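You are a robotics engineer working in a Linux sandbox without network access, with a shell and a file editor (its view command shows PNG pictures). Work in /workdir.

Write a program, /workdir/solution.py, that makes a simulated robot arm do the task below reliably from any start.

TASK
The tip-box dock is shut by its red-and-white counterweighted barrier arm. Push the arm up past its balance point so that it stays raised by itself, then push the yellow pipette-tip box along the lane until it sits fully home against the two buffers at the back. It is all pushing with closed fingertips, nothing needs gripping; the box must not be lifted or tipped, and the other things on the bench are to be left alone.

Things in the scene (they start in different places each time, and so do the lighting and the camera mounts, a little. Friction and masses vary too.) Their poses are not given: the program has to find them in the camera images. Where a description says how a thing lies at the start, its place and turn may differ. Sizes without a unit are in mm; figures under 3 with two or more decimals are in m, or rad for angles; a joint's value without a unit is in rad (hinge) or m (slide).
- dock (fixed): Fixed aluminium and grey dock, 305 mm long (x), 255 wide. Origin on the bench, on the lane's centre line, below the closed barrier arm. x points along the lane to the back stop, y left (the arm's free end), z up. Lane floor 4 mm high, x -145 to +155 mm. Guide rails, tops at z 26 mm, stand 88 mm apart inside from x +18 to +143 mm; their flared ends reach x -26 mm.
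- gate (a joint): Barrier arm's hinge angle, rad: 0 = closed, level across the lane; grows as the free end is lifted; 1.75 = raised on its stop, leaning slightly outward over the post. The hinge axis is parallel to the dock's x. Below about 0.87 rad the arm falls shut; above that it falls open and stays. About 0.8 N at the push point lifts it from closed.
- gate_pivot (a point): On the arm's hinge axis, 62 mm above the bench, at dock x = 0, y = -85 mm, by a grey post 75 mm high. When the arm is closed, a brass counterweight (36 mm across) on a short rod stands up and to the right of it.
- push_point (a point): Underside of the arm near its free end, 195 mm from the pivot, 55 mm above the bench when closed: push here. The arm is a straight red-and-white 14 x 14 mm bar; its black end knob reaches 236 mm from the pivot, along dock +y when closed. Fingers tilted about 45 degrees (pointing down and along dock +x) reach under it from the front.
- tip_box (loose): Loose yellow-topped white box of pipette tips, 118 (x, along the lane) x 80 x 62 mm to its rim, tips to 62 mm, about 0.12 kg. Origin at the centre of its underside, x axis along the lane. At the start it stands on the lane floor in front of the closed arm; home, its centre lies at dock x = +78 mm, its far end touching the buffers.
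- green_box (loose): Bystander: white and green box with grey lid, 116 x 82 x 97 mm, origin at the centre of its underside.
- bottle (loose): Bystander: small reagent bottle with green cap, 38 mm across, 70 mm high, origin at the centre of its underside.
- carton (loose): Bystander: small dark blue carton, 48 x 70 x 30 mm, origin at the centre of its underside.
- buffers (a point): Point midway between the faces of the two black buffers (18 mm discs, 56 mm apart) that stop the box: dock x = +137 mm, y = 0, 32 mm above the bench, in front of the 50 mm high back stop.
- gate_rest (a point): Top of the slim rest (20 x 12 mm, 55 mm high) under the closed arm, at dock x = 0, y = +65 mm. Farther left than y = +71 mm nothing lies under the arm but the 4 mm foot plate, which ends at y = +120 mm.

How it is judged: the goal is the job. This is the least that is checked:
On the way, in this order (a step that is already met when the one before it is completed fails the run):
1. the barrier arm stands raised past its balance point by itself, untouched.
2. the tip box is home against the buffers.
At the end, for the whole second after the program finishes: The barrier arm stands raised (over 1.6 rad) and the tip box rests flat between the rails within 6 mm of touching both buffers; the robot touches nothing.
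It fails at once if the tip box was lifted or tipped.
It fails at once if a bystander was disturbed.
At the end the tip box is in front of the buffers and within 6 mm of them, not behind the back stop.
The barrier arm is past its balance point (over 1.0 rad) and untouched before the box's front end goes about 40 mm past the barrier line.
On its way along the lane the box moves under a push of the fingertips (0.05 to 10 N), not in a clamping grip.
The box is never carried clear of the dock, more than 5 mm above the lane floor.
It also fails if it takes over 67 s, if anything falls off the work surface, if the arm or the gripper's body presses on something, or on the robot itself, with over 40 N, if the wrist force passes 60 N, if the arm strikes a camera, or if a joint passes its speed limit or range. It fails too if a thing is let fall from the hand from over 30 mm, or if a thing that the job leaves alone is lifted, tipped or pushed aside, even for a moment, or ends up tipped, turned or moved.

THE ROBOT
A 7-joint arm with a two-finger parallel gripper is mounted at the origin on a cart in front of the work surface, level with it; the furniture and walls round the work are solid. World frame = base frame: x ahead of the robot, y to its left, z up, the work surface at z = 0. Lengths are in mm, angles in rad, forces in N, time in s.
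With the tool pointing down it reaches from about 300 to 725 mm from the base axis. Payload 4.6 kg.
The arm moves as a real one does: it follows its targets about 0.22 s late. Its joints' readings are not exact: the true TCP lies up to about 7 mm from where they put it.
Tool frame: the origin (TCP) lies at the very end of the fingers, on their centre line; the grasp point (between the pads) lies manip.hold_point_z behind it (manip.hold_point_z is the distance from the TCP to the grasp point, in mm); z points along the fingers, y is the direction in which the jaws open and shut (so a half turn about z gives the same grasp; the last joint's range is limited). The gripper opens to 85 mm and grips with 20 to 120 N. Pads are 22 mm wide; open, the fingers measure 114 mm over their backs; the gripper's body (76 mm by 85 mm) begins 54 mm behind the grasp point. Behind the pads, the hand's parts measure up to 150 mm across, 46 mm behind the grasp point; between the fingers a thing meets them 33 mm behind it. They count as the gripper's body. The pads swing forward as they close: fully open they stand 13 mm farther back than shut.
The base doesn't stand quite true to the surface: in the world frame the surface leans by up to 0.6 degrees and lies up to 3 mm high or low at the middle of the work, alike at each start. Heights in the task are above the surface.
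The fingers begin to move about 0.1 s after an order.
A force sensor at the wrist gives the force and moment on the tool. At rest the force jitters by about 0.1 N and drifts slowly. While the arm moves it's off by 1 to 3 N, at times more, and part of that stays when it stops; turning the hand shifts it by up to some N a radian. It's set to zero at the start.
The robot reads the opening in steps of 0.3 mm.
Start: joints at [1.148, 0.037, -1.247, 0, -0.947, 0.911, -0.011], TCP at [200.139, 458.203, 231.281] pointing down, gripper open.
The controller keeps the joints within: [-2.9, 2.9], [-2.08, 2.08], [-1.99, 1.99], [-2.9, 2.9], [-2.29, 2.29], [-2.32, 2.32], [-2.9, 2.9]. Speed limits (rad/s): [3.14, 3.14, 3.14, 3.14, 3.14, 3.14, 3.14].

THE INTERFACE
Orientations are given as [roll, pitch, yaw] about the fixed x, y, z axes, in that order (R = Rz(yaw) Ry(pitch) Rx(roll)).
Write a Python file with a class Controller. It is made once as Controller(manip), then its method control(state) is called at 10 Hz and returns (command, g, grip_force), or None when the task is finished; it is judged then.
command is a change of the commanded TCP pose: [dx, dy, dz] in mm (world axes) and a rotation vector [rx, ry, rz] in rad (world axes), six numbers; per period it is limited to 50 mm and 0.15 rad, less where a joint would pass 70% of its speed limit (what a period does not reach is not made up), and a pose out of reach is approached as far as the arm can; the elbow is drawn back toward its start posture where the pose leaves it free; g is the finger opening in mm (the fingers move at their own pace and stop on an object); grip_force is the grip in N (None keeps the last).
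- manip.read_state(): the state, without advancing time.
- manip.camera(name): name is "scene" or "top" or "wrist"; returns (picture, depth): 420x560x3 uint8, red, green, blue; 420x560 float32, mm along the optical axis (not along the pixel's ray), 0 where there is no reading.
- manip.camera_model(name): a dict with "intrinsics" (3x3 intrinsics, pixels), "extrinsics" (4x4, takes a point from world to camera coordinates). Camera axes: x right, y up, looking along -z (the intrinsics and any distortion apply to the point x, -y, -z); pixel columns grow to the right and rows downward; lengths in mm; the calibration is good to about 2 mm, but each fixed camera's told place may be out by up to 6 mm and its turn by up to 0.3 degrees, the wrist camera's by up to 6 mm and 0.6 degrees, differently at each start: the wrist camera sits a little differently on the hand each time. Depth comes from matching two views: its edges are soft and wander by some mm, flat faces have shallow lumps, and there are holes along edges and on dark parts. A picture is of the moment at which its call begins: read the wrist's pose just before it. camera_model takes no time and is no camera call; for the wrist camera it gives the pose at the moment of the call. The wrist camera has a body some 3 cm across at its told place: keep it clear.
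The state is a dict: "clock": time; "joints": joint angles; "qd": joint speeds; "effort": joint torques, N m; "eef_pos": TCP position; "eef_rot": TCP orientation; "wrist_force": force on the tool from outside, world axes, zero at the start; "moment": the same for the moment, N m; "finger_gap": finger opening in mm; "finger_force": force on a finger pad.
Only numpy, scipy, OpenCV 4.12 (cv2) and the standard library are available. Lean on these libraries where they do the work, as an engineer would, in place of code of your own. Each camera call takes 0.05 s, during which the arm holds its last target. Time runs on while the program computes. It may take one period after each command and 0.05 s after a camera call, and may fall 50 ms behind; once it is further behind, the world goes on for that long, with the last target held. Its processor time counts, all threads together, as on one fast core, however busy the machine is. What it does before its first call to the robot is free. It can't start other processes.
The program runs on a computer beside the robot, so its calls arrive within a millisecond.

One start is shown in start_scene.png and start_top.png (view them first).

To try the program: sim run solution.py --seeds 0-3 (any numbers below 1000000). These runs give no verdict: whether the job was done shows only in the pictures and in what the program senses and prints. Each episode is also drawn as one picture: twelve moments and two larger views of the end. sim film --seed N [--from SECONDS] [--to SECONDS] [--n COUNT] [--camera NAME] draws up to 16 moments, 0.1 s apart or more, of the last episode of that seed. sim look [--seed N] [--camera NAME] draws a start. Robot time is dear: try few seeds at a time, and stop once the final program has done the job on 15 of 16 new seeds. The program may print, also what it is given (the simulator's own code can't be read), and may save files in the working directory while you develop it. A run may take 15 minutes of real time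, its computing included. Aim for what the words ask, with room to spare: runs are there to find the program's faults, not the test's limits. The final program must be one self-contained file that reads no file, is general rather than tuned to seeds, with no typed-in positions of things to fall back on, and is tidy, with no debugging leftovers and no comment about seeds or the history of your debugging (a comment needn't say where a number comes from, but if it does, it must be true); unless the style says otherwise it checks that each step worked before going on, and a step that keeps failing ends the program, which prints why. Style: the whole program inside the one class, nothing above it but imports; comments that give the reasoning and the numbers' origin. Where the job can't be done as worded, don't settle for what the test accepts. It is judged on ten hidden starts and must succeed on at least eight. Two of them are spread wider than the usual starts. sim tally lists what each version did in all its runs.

View /workdir/start_scene.png

View /workdir/start_top.png

```bash
cd /workdir; ls -la; sim --help; sim run --help; sim look --help; sim film --help; nproc; python3 -c "import cv2,scipy,numpy;print(cv2.__version__,scipy.__version__,numpy.__version__)"
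```

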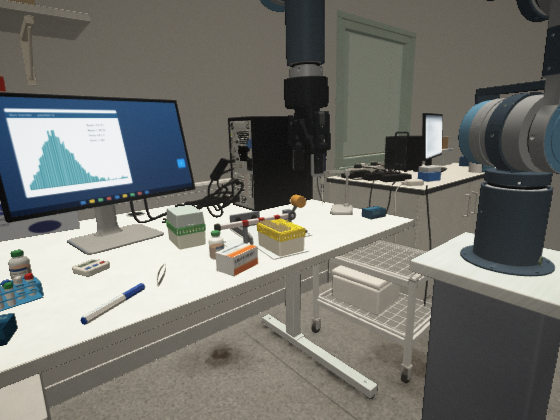

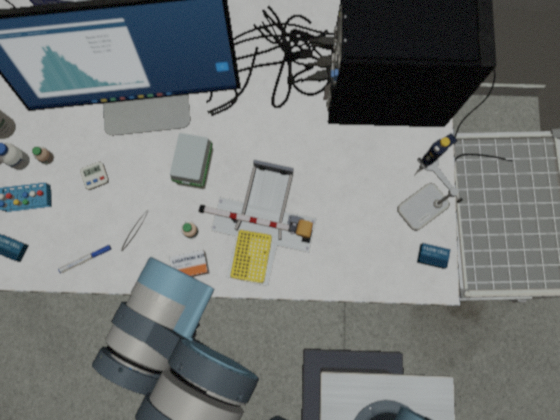

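```text
total 716
drwxr-xr-x  3 agent agent   4096 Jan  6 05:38 .
drwxr-xr-x 23 root  root    4096 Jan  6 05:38 ..
drwxr-xr-x  2 agent agent   4096 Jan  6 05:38 pics
-rw-r--r--  1 agent agent 361376 Jan  1  1970 start_scene.png
-rw-r--r--  1 agent agent 354281 Jan  1  1970 start_top.png
usage: sim [-h] {run,look,film,tally} ...

positional arguments:
  {run,look,film,tally}

options:
  -h, --help            show this help message and exit
usage: sim run [-h] [--seeds SEEDS] [--film] program

positional arguments:
  program

options:
  -h, --help     show this help message and exit
  --seeds SEEDS
  --film
usage: sim look [-h] [--seed SEED] [--camera CAMERA]

options:
  -h, --help       show this help message and exit
  --seed SEED
  --camera CAMERA
usage: sim film [-h] [--seed SEED] [--from START] [--to STOP] [--n N]
                [--camera CAMERA]

options:
  -h, --help       show this help message and exit
  --seed SEED
  --from START
  --to STOP
  --n N
  --camera CAMERA
4
4.12.0 1.16.1 2.3.5
```

```bash
cd /workdir; for s in 1 2 3 4 5 6; do sim look --seed $s --camera top; done; sim look --seed 0 --camera wrist; ls pics
cat > cap.py <<'E'
import numpy as np, pickle, time, os
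class Controller:
    def __init__(s, manip):
        s.m=manip
        print([a for a in dir(manip) if not a.startswith('_')], manip.hold_point_z)
    def control(s, st):
        d={'st':st}
        for c in ['scene','top','wrist']:
            d[c]=(s.m.camera(c), s.m.camera_model(c))
            print(c,d[c][1])
        print(st)
        i=0
        while os.path.exists(f'data/cap{i}.pkl'): i+=1
        pickle.dump(d,open(f'data/cap{i}.pkl','wb'))
        return None
E
mkdir -p data; sim run cap.py --seeds 0; ls data
```

```text
picture: /workdir/pics/look_1.png
picture: /workdir/pics/look_2.png
picture: /workdir/pics/look_3.png
picture: /workdir/pics/look_4.png
picture: /workdir/pics/look_5.png
picture: /workdir/pics/look_6.png
picture: /workdir/pics/look_7.png
look_1.png
look_2.png
look_3.png
look_4.png
look_5.png
look_6.png
look_7.png
seed 0: ran (1.45 s)
  peaks (forces smoothed over 0.04 s; joint_speed as a share of its limit): {'wrist_N': 0.03, 'joint_speed': 0.0}
  printed:
    ['Unreachable', 'camera', 'camera_model', 'hold_point_z', 'read_state'] 18.700000000000003
    scene {'intrinsics': array([[335.00786042,   0.        , 274.33185112],
           [  0.        , 335.00786042, 206.66001808],
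           [  0.        ,   0.        ,   1.        ]]), 'extrinsics': array([[-6.59644038e-01, -7.51133281e-01, -2.58561116e-02,
             5.24810758e+02],
           [ 1.64918427e-01, -1.78223667e-01,  9.70071253e-01,
            -1.03653396e+02],
           [-7.33260974e-01,  6.35637569e-01,  2.41439899e-01,
            -7.94966887e+02],
           [ 0.00000000e+00,  0.00000000e+00,  0.00000000e+00,
             1.00000000e+00]])}
    top {'intrinsics': array([[535.91946294,   0.        , 280.47027652],
           [  0.        , 535.91946294, 205.90202506],
           [  0.        ,   0.        ,   1.        ]]), 'extrinsics': array([[-4.72185408e-03, -9.99986771e-01, -2.04021199e-03,
             2.71543996e+02],
           [ 9.81136309e-01, -5.02712370e-03,  1.93251836e-01,
            -5.58403936e+02],
           [-1.93259536e-01, -1.08921909e-03,  9.81147066e-01,
            -1.27131036e+03],
           [ 0.00000000e+00,  0.00000000e+00,  0.00000000e+00,
             1.00000000e+00]])}
    wrist {'intrinsics': array([[398.11879226,   0.        , 276.62392503],
           [  0.        , 398.11879226, 216.11444916],
           [  0.        ,   0.        ,   1.        ]]), 'extrinsics': array([[ 9.16009395e-01, -4.01155605e-01, -9.84252856e-04,
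             2.13845393e+00],
           [ 3.83539044e-01,  8.76497124e-01, -2.90947751e-01,
            -4.41152421e+02],
           [ 1.17578016e-01,  2.66133374e-01,  9.56738437e-01,
            -5.23461269e+02],
           [ 0.00000000e+00,  0.00000000e+00,  0.00000000e+00,
             1.00000000e+00]])}
    {'clock': 0.0, 'joints': array([ 1.14769655e+00,  3.71161350e-02, -1.24702656e+00,  6.14747429e-05,
           -9.47186209e-01,  9.10681328e-01, -1.12895391e-02]), 'qd': array([-1.18182099e-03, -1.50785767e-03,  8.36701208e-05, -1.06609676e-04,
            4.00201988e-04,  2.12090939e-03,  4.76341576e-04]), 'effort': array([-3.22936420e-01, -5.59765731e+01,  5.26277460e+01, -2.47483595e+00,
            5.21400648e+00,  5.77702962e-02,  2.39247518e-02]), 'eef_pos': array([200.06236326, 458.09722602, 231.13985492]), 'eef_rot': array([-3.14152899e+00,  4.16886350e-04,  1.15896960e+00]), 'wrist_force': array([0., 0., 0.]), 'moment': array([-0.00301075, -0.00194746, -0.00452864]), 'finger_force': 0.0, 'finger_gap': 85.43999999999998}
1 run
cap0.pkl
```

```bash
cd /workdir; python3 -c "
import cv2,numpy as np
ims=[cv2.imread(f'pics/look_{i}.png') for i in range(1,7)]
print(ims[0].shape)
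cv2.imwrite('m.png',np.vstack([np.hstack(ims[:3]),np.hstack(ims[3:])]))"; ls pics
```

View /workdir/m.png

View /workdir/pics/look_7.png

```text
(420, 560, 3)
look_1.png
look_2.png
look_3.png
look_4.png
look_5.png
look_6.png
look_7.png
```

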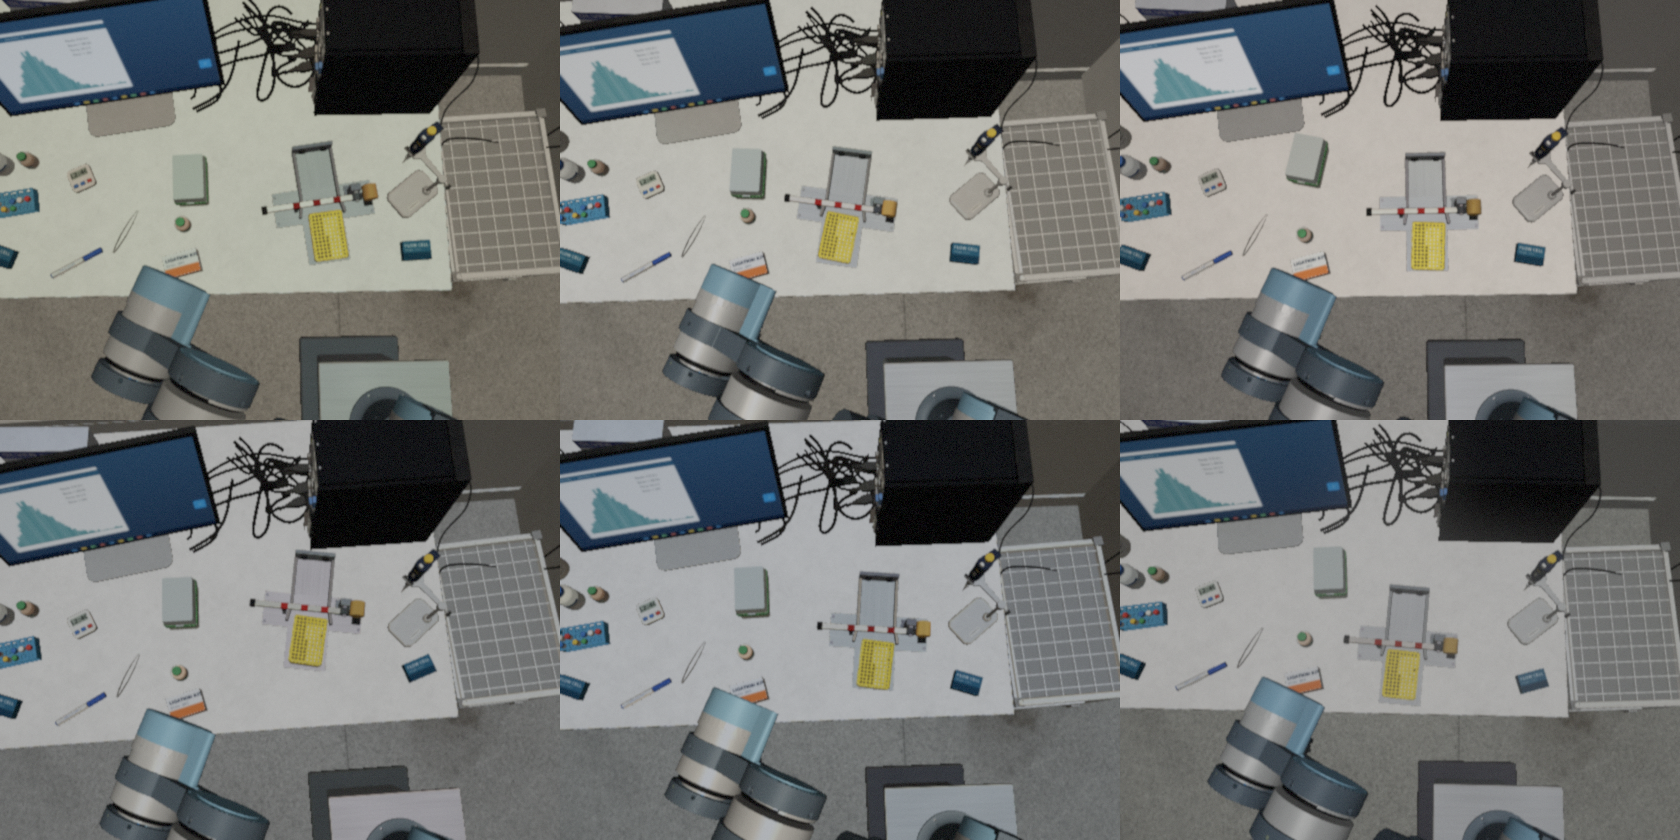

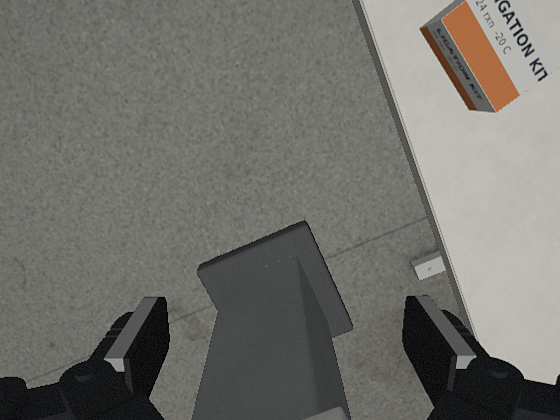

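```bash
cd /workdir; cat > u.py <<'E'
import numpy as np,cv2,pickle
from scipy.spatial.transform import Rotation as Ro
np.set_printoptions(precision=3,suppress=True,linewidth=150)
def cloud(dep,mod):
    K=mod['intrinsics'];E=np.linalg.inv(mod['extrinsics'])
    v,u=np.mgrid[:420,:560]
    p=np.stack([(u-K[0,2])/K[0,0]*dep,-(v-K[1,2])/K[1,1]*dep,-dep],-1)
    return p@E[:3,:3].T+E[:3,3]
E
python3 -c "
from u import *
d=pickle.load(open('data/cap0.pkl','rb'))
st=d['st'];R=Ro.from_euler('xyz',st['eef_rot']).as_matrix()
E=np.linalg.inv(d['wrist'][1]['extrinsics'])
print(R);print(R.T@(E[:3,3]-st['eef_pos']));print(R.T@E[:3,:3])
for c in ['top','scene']:print(np.linalg.inv(d[c][1]['extrinsics'])[:3,3])
(im,dep),m=d['top'];P=cloud(dep,m)
z=np.clip(P[...,2]*2+40,0,255).astype(np.uint8);z=cv2.applyColorMap(z,cv2.COLORMAP_TURBO);z[dep==0]=0
cv2.imwrite('m.png',cv2.resize(np.hstack([im[100:320,140:400,::-1],z[100:320,140:400]]),None,fx=3,fy=3,interpolation=cv2.INTER_NEAREST))
for u,v in [(252,257),(270,170),(203,209),(305,228),(190,230),(190,160),(380,120),(300,295),(380,260),(100,240),(200,90),(340,100)]:print(u,v,P[v,u],im[v,u])
"
```

View /workdir/m.png

```text
[[ 0.4    0.916 -0.   ]
 [ 0.916 -0.4   -0.   ]
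 [-0.    -0.    -1.   ]]
[  74.432   -1.201 -141.356]
[[-0.001  0.957  0.291]
 [ 1.     0.001  0.001]
 [ 0.001  0.291 -0.957]]
[ 303.46   267.349 1355.809]
[-219.636  881.04   306.057]
252 257 [439.477 341.767  -4.143] [189 183 175]
270 170 [666.818 295.804  -2.033] [189 185 174]
203 209 [561.946 467.349   7.615] [187 183 173]
305 228 [502.125 209.444  67.885] [146 131  75]
190 230 [498.299 488.42   70.009] [ 81 132  85]
190 160 [691.741 503.968   9.491] [190 184 174]
380 120 [786.12   11.375  43.653] [20 22 22]
300 295 [343.384 221.37    5.923] [191 185 176]
380 260 [430.278  17.199  -4.23 ] [190 184 174]
100 240 [483.649 727.473   4.97 ] [188 183 173]
200 90 [821.65  458.92  157.738] [42 63 89]
340 100 [784.005 129.403 183.472] [17 11 16]
```

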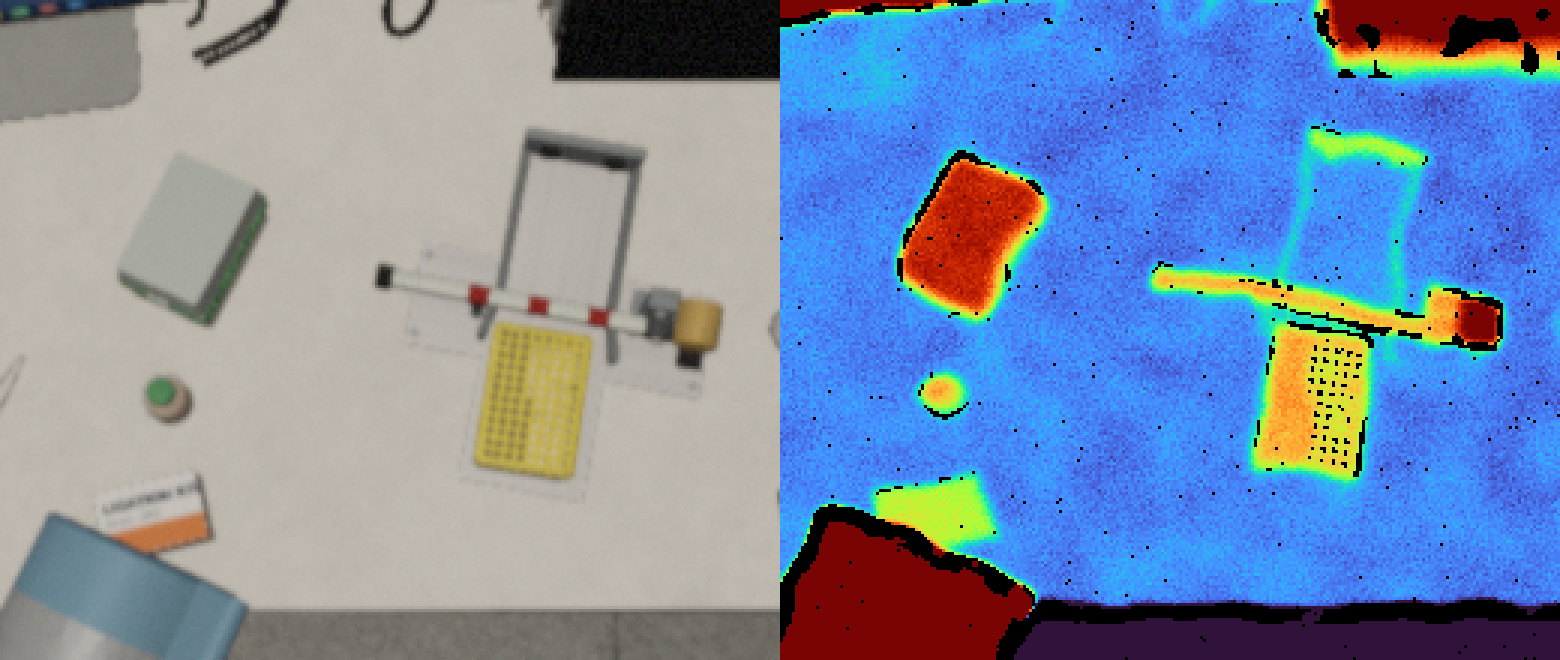

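```bash
cd /workdir; cat > cap.py <<'E'
import numpy as np, pickle, os, cv2
from scipy.spatial.transform import Rotation as Ro
class Controller:
    def __init__(s, manip):
        s.m=manip; s.g=85; s.gen=s.run(); s.d=[]; s.log=[]
    def control(s, st):
        s.st=st; s.log.append(st)
        c=next(s.gen,None)
        if c is None:
            i=0
            while os.path.exists(f'data/w{i}.pkl'): i+=1
            pickle.dump((s.d,s.log),open(f'data/w{i}.pkl','wb')); return None
        return c,s.g,40
    def snap(s,c='wrist'):
        st=s.m.read_state(); m=s.m.camera_model(c); s.d.append((c,st,m,s.m.camera(c)))
    def move(s,p,R,T):
        p0=s.st['eef_pos'];R0=Ro.from_euler('xyz',s.st['eef_rot'])
        d=np.r_[p-p0,(R*R0.inv()).as_rotvec()]
        u=np.linspace(0,1,int(T*10)+1);u=u*u*(3-2*u)
        for k in np.diff(u): yield d*k
        for k in range(7):
            yield np.zeros(6)
        print(s.st['eef_pos']-p,(R*Ro.from_euler('xyz',s.st['eef_rot']).inv()).as_rotvec().round(3),s.st['joints'].round(2),s.st['wrist_force'].round(1))
    def run(s):
        s.snap('top'); s.snap()
        _,_,m,(im,dep)=s.d[0]
        h=cv2.cvtColor(im,cv2.COLOR_RGB2HSV)
        y=cv2.inRange(h,(22,110,90),(35,255,255))
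        n,l,stt,c=cv2.connectedComponentsWithStats(y); k=1+stt[1:,4].argmax()
        v,u=np.nonzero(l==k);K=m['intrinsics'];E=np.linalg.inv(m['extrinsics'])
        r=np.c_[(u-K[0,2])/K[0,0],-(v-K[1,2])/K[1,1],-np.ones(len(u))]@E[:3,:3].T
        P=E[:3,3]+r*((62-E[2,3])/r[:,2:])
        c=P.mean(0);ax=np.linalg.eigh(np.cov(P[:,:2].T))[1][:,1];ax*=np.sign(ax[0]);yaw=np.arctan2(ax[1],ax[0])
        print(c,yaw)
        D=Ro.from_euler('z',yaw);o=np.r_[c[:2]+80*ax,0]
        ori=lambda t:D*Ro.from_euler('y',-np.radians(t))*Ro.from_euler('x',np.pi)
        yield from s.move(o+D.apply([-40,30,240]),ori(17),2.5); s.snap(); s.snap('top')
        s.g=0
        yield from s.move(o+D.apply([-10,30,170]),ori(17),1); s.snap()
        yield from s.move(o+D.apply([-10,100,110]),ori(45),1.5); s.snap(); s.snap('scene');s.snap('top')
        yield from s.move(o+D.apply([-165,0,100]),ori(25),2); s.snap(); s.snap('scene')
E
sim run cap.py --seeds 0-2
cat > v.py <<'E'
from u import *
import sys
d,log=pickle.load(open(sys.argv[1],'rb'))
rows=[]
for c,st,m,(im,dep) in d:
    if c!='wrist':continue
    P=cloud(dep,m);z=np.clip(P[...,2]*2+20,0,255).astype(np.uint8);z=cv2.applyColorMap(z,cv2.COLORMAP_TURBO);z[dep==0]=0
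    rows.append(np.vstack([im[...,::-1],z]))
cv2.imwrite('m.png',np.hstack(rows[-4:]))
E
python3 v.py data/w0.pkl
```

View /workdir/m.png

```text
seed 0: ran (11.6 s)
  peaks (forces smoothed over 0.04 s; joint_speed as a share of its limit): {'wrist_N': 0.35, 'joint_speed': 0.27}
  printed:
    [490.30780647 179.80771876  62.        ] -0.17950811923917703
    [0.29159495 0.32711094 0.25919235] [-0.     0.001 -0.   ] [ 0.51 -0.04 -1.36 -0.19 -0.88  0.71  0.66] [ 3.7 -4.1  1.2]
    [-0.16171439 -0.17975864 -0.02391577] [ 0.    -0.001  0.   ] [ 0.46  0.03 -1.44 -0.18 -0.82  0.61  0.65] [ 3.5 -4.2  1.3]
    [-0.01185058  0.17958429 -0.0389613 ] [-0.001 -0.    -0.   ] [ 0.91 -0.05 -1.92 -0.82 -0.75  0.27  1.45] [ 2.9 -3.8  3.6]
    [ 0.00823712 -0.22668394 -0.0539034 ] [ 0.001  0.    -0.   ] [ 0.85 -0.41 -1.97 -0.38 -1.21  0.14  1.07] [ 3.6 -4.3  2. ]
seed 1: ran (11.6 s)
  peaks (forces smoothed over 0.04 s; joint_speed as a share of its limit): {'wrist_N': 0.35, 'joint_speed': 0.44}
  printed:
    [450.68563215 139.56875406  62.        ] 0.09541500316749345
    [0.23329305 0.26080149 0.25045701] [-0.     0.001 -0.   ] [ 0.42 -0.27 -1.54 -0.09 -0.97  0.61  0.31] [-4.  -0.5 -0.4]
    [-0.03735655 -0.08374243 -0.00236631] [ 0. -0.  0.] [ 0.39 -0.18 -1.63 -0.09 -0.89  0.52  0.3 ] [-3.7 -0.1 -0.7]
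    [-0.27582088 -0.19784927 -0.42842263] [ 0.    -0.001  0.   ] [ 0.99 -0.14 -1.99 -0.78 -1.52 -0.61  1.27] [-4.3 -0.7 -1.7]
    [0.26000268 0.18484186 0.40762464] [-0.     0.001 -0.   ] [ 0.6  -0.46 -1.98 -0.22 -1.86 -0.62  0.54] [-3.7 -0.5 -0.7]
seed 2: ran (11.6 s)
  peaks (forces smoothed over 0.04 s; joint_speed as a share of its limit): {'wrist_N': 0.34, 'joint_speed': 0.23}
  printed:
    [465.47212347 266.9013481   62.        ] -0.2488010697686301
    [0.03779374 0.16221047 0.17074281] [ 0.  0. -0.] [ 0.69  0.06 -1.27 -0.24 -0.86  0.78  0.9 ] [-1.4 -0.6 -0.1]
    [ 0.06787444 -0.01133853  0.05244212] [-0.  0.  0.] [ 0.64  0.12 -1.36 -0.23 -0.8   0.67  0.89] [-1.3 -0.6  0.1]
    [-0.0044677   0.01462783 -0.04532716] [-0. -0.  0.] [ 1.05  0.17 -1.69 -0.83 -0.73  0.44  1.59] [-1.7 -0.5 -0. ]
    [ 0.01962707 -0.11361506 -0.02600465] [ 0.001  0.    -0.   ] [ 1.05 -0.25 -1.89 -0.43 -0.96  0.44  1.35] [-1.5 -0.6  0.1]
seed 0 drawn, picture: /workdir/pics/film_4_0.png
seed 1 drawn, picture: /workdir/pics/film_4_1.png
seed 2 drawn, picture: /workdir/pics/film_4_2.png
3 run
```

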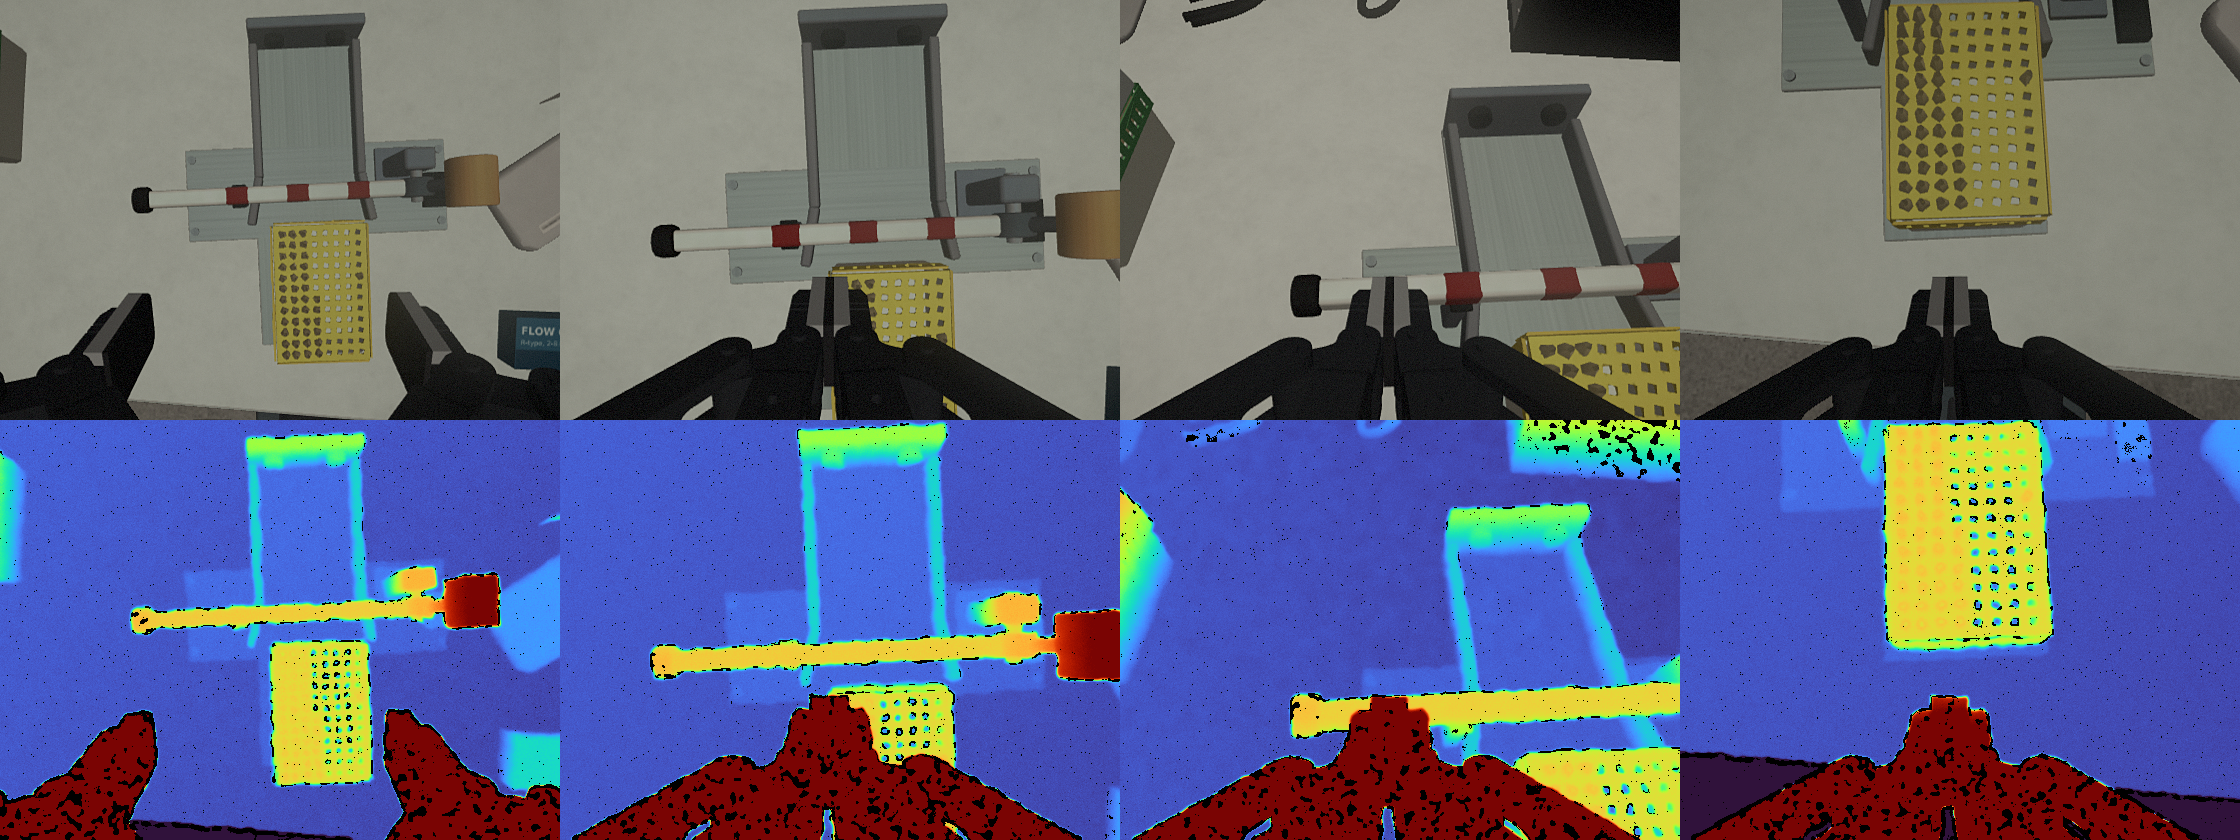

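View /workdir/pics/film_4_1.png

```bash
cd /workdir; cat > kin.py <<'E'
from u import *
from scipy.optimize import least_squares
L=[s for i in range(3) for s in pickle.load(open(f'data/w{i}.pkl','rb'))[1]][::2]
q=np.array([s['joints'] for s in L]);p=np.array([s['eef_pos'] for s in L]);R=Ro.from_euler('xyz',[s['eef_rot'] for s in L])
def rot(x):
    r=Ro.identity(len(q))
    for i in range(7):
        a=x[3*i:3*i+3];r=r*Ro.from_rotvec(np.outer(q[:,i],a/np.linalg.norm(a)))
    return r*Ro.from_rotvec(x[21:])
best=None;rng=np.random.default_rng(0)
for t in range(25):
    x=rng.normal(size=24);x[:3]=[0,0,1]
    r=least_squares(lambda x:np.r_[(rot(x)*R.inv()).as_rotvec().ravel(),x[:2]],x,max_nfev=60)
    if best is None or r.cost<best.cost:best=r
x=best.x;A=x[:21].reshape(7,3);A/=np.linalg.norm(A,axis=1)[:,None];print(best.cost,A,Ro.from_rotvec(x[21:]).as_matrix())
pickle.dump((A,x[21:]),open('data/ax.pkl','wb'))
E
python3 kin.py
```

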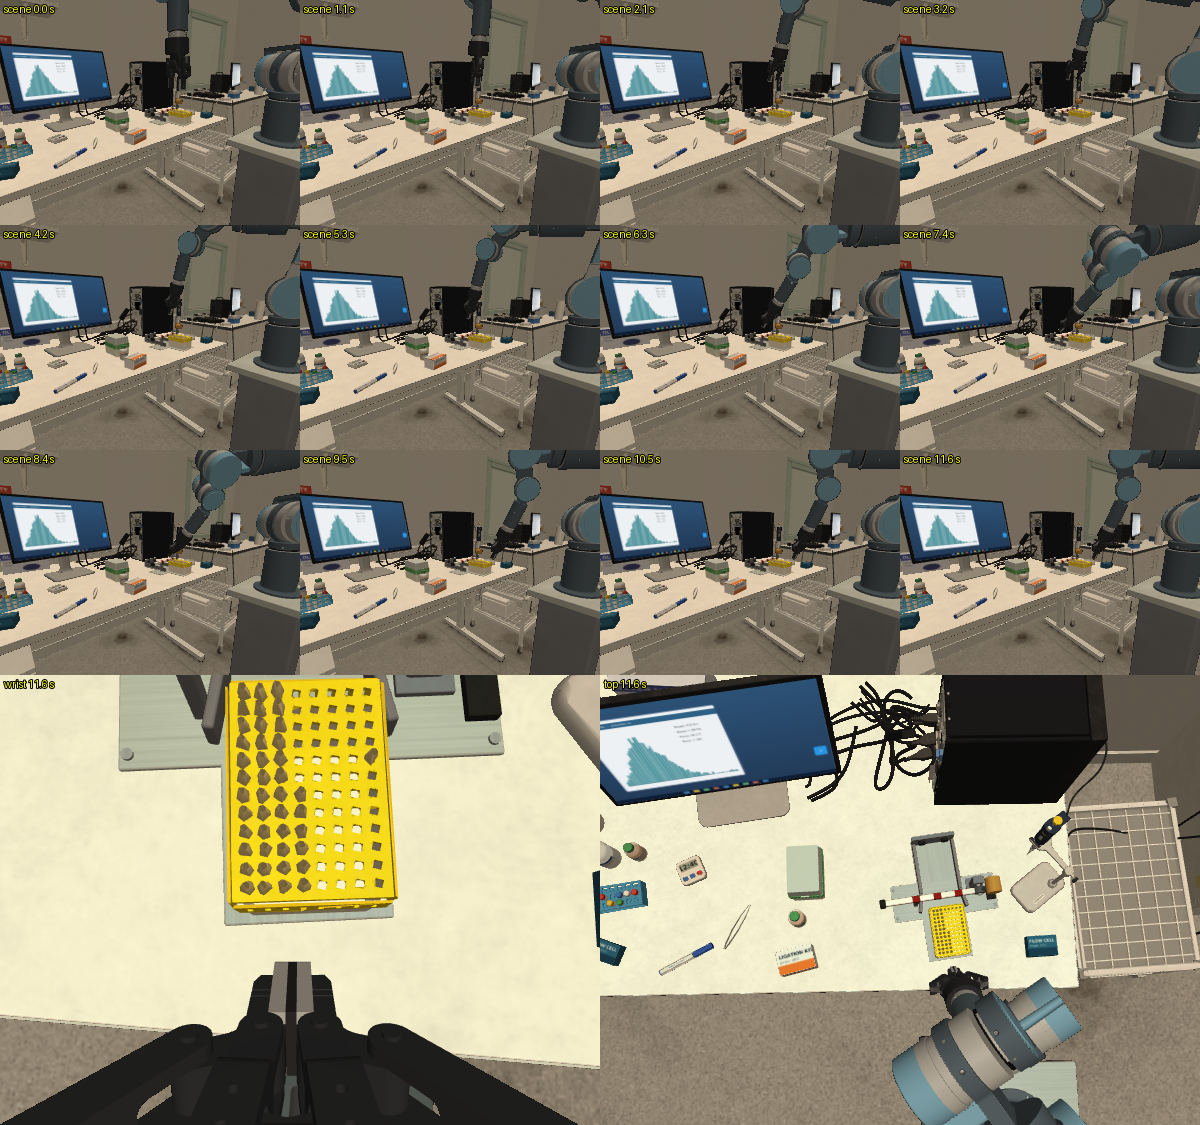

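```text
1.1410845605794407e-29 [[-0. -0.  1.]
 [ 0.  1.  0.]
 [-0. -1. -0.]
 [ 0.  0.  1.]
 [-0. -1. -0.]
 [ 0.  1.  0.]
 [-0. -0.  1.]] [[-1.  0.  0.]
 [-0. -1. -0.]
 [ 0. -0.  1.]]
```

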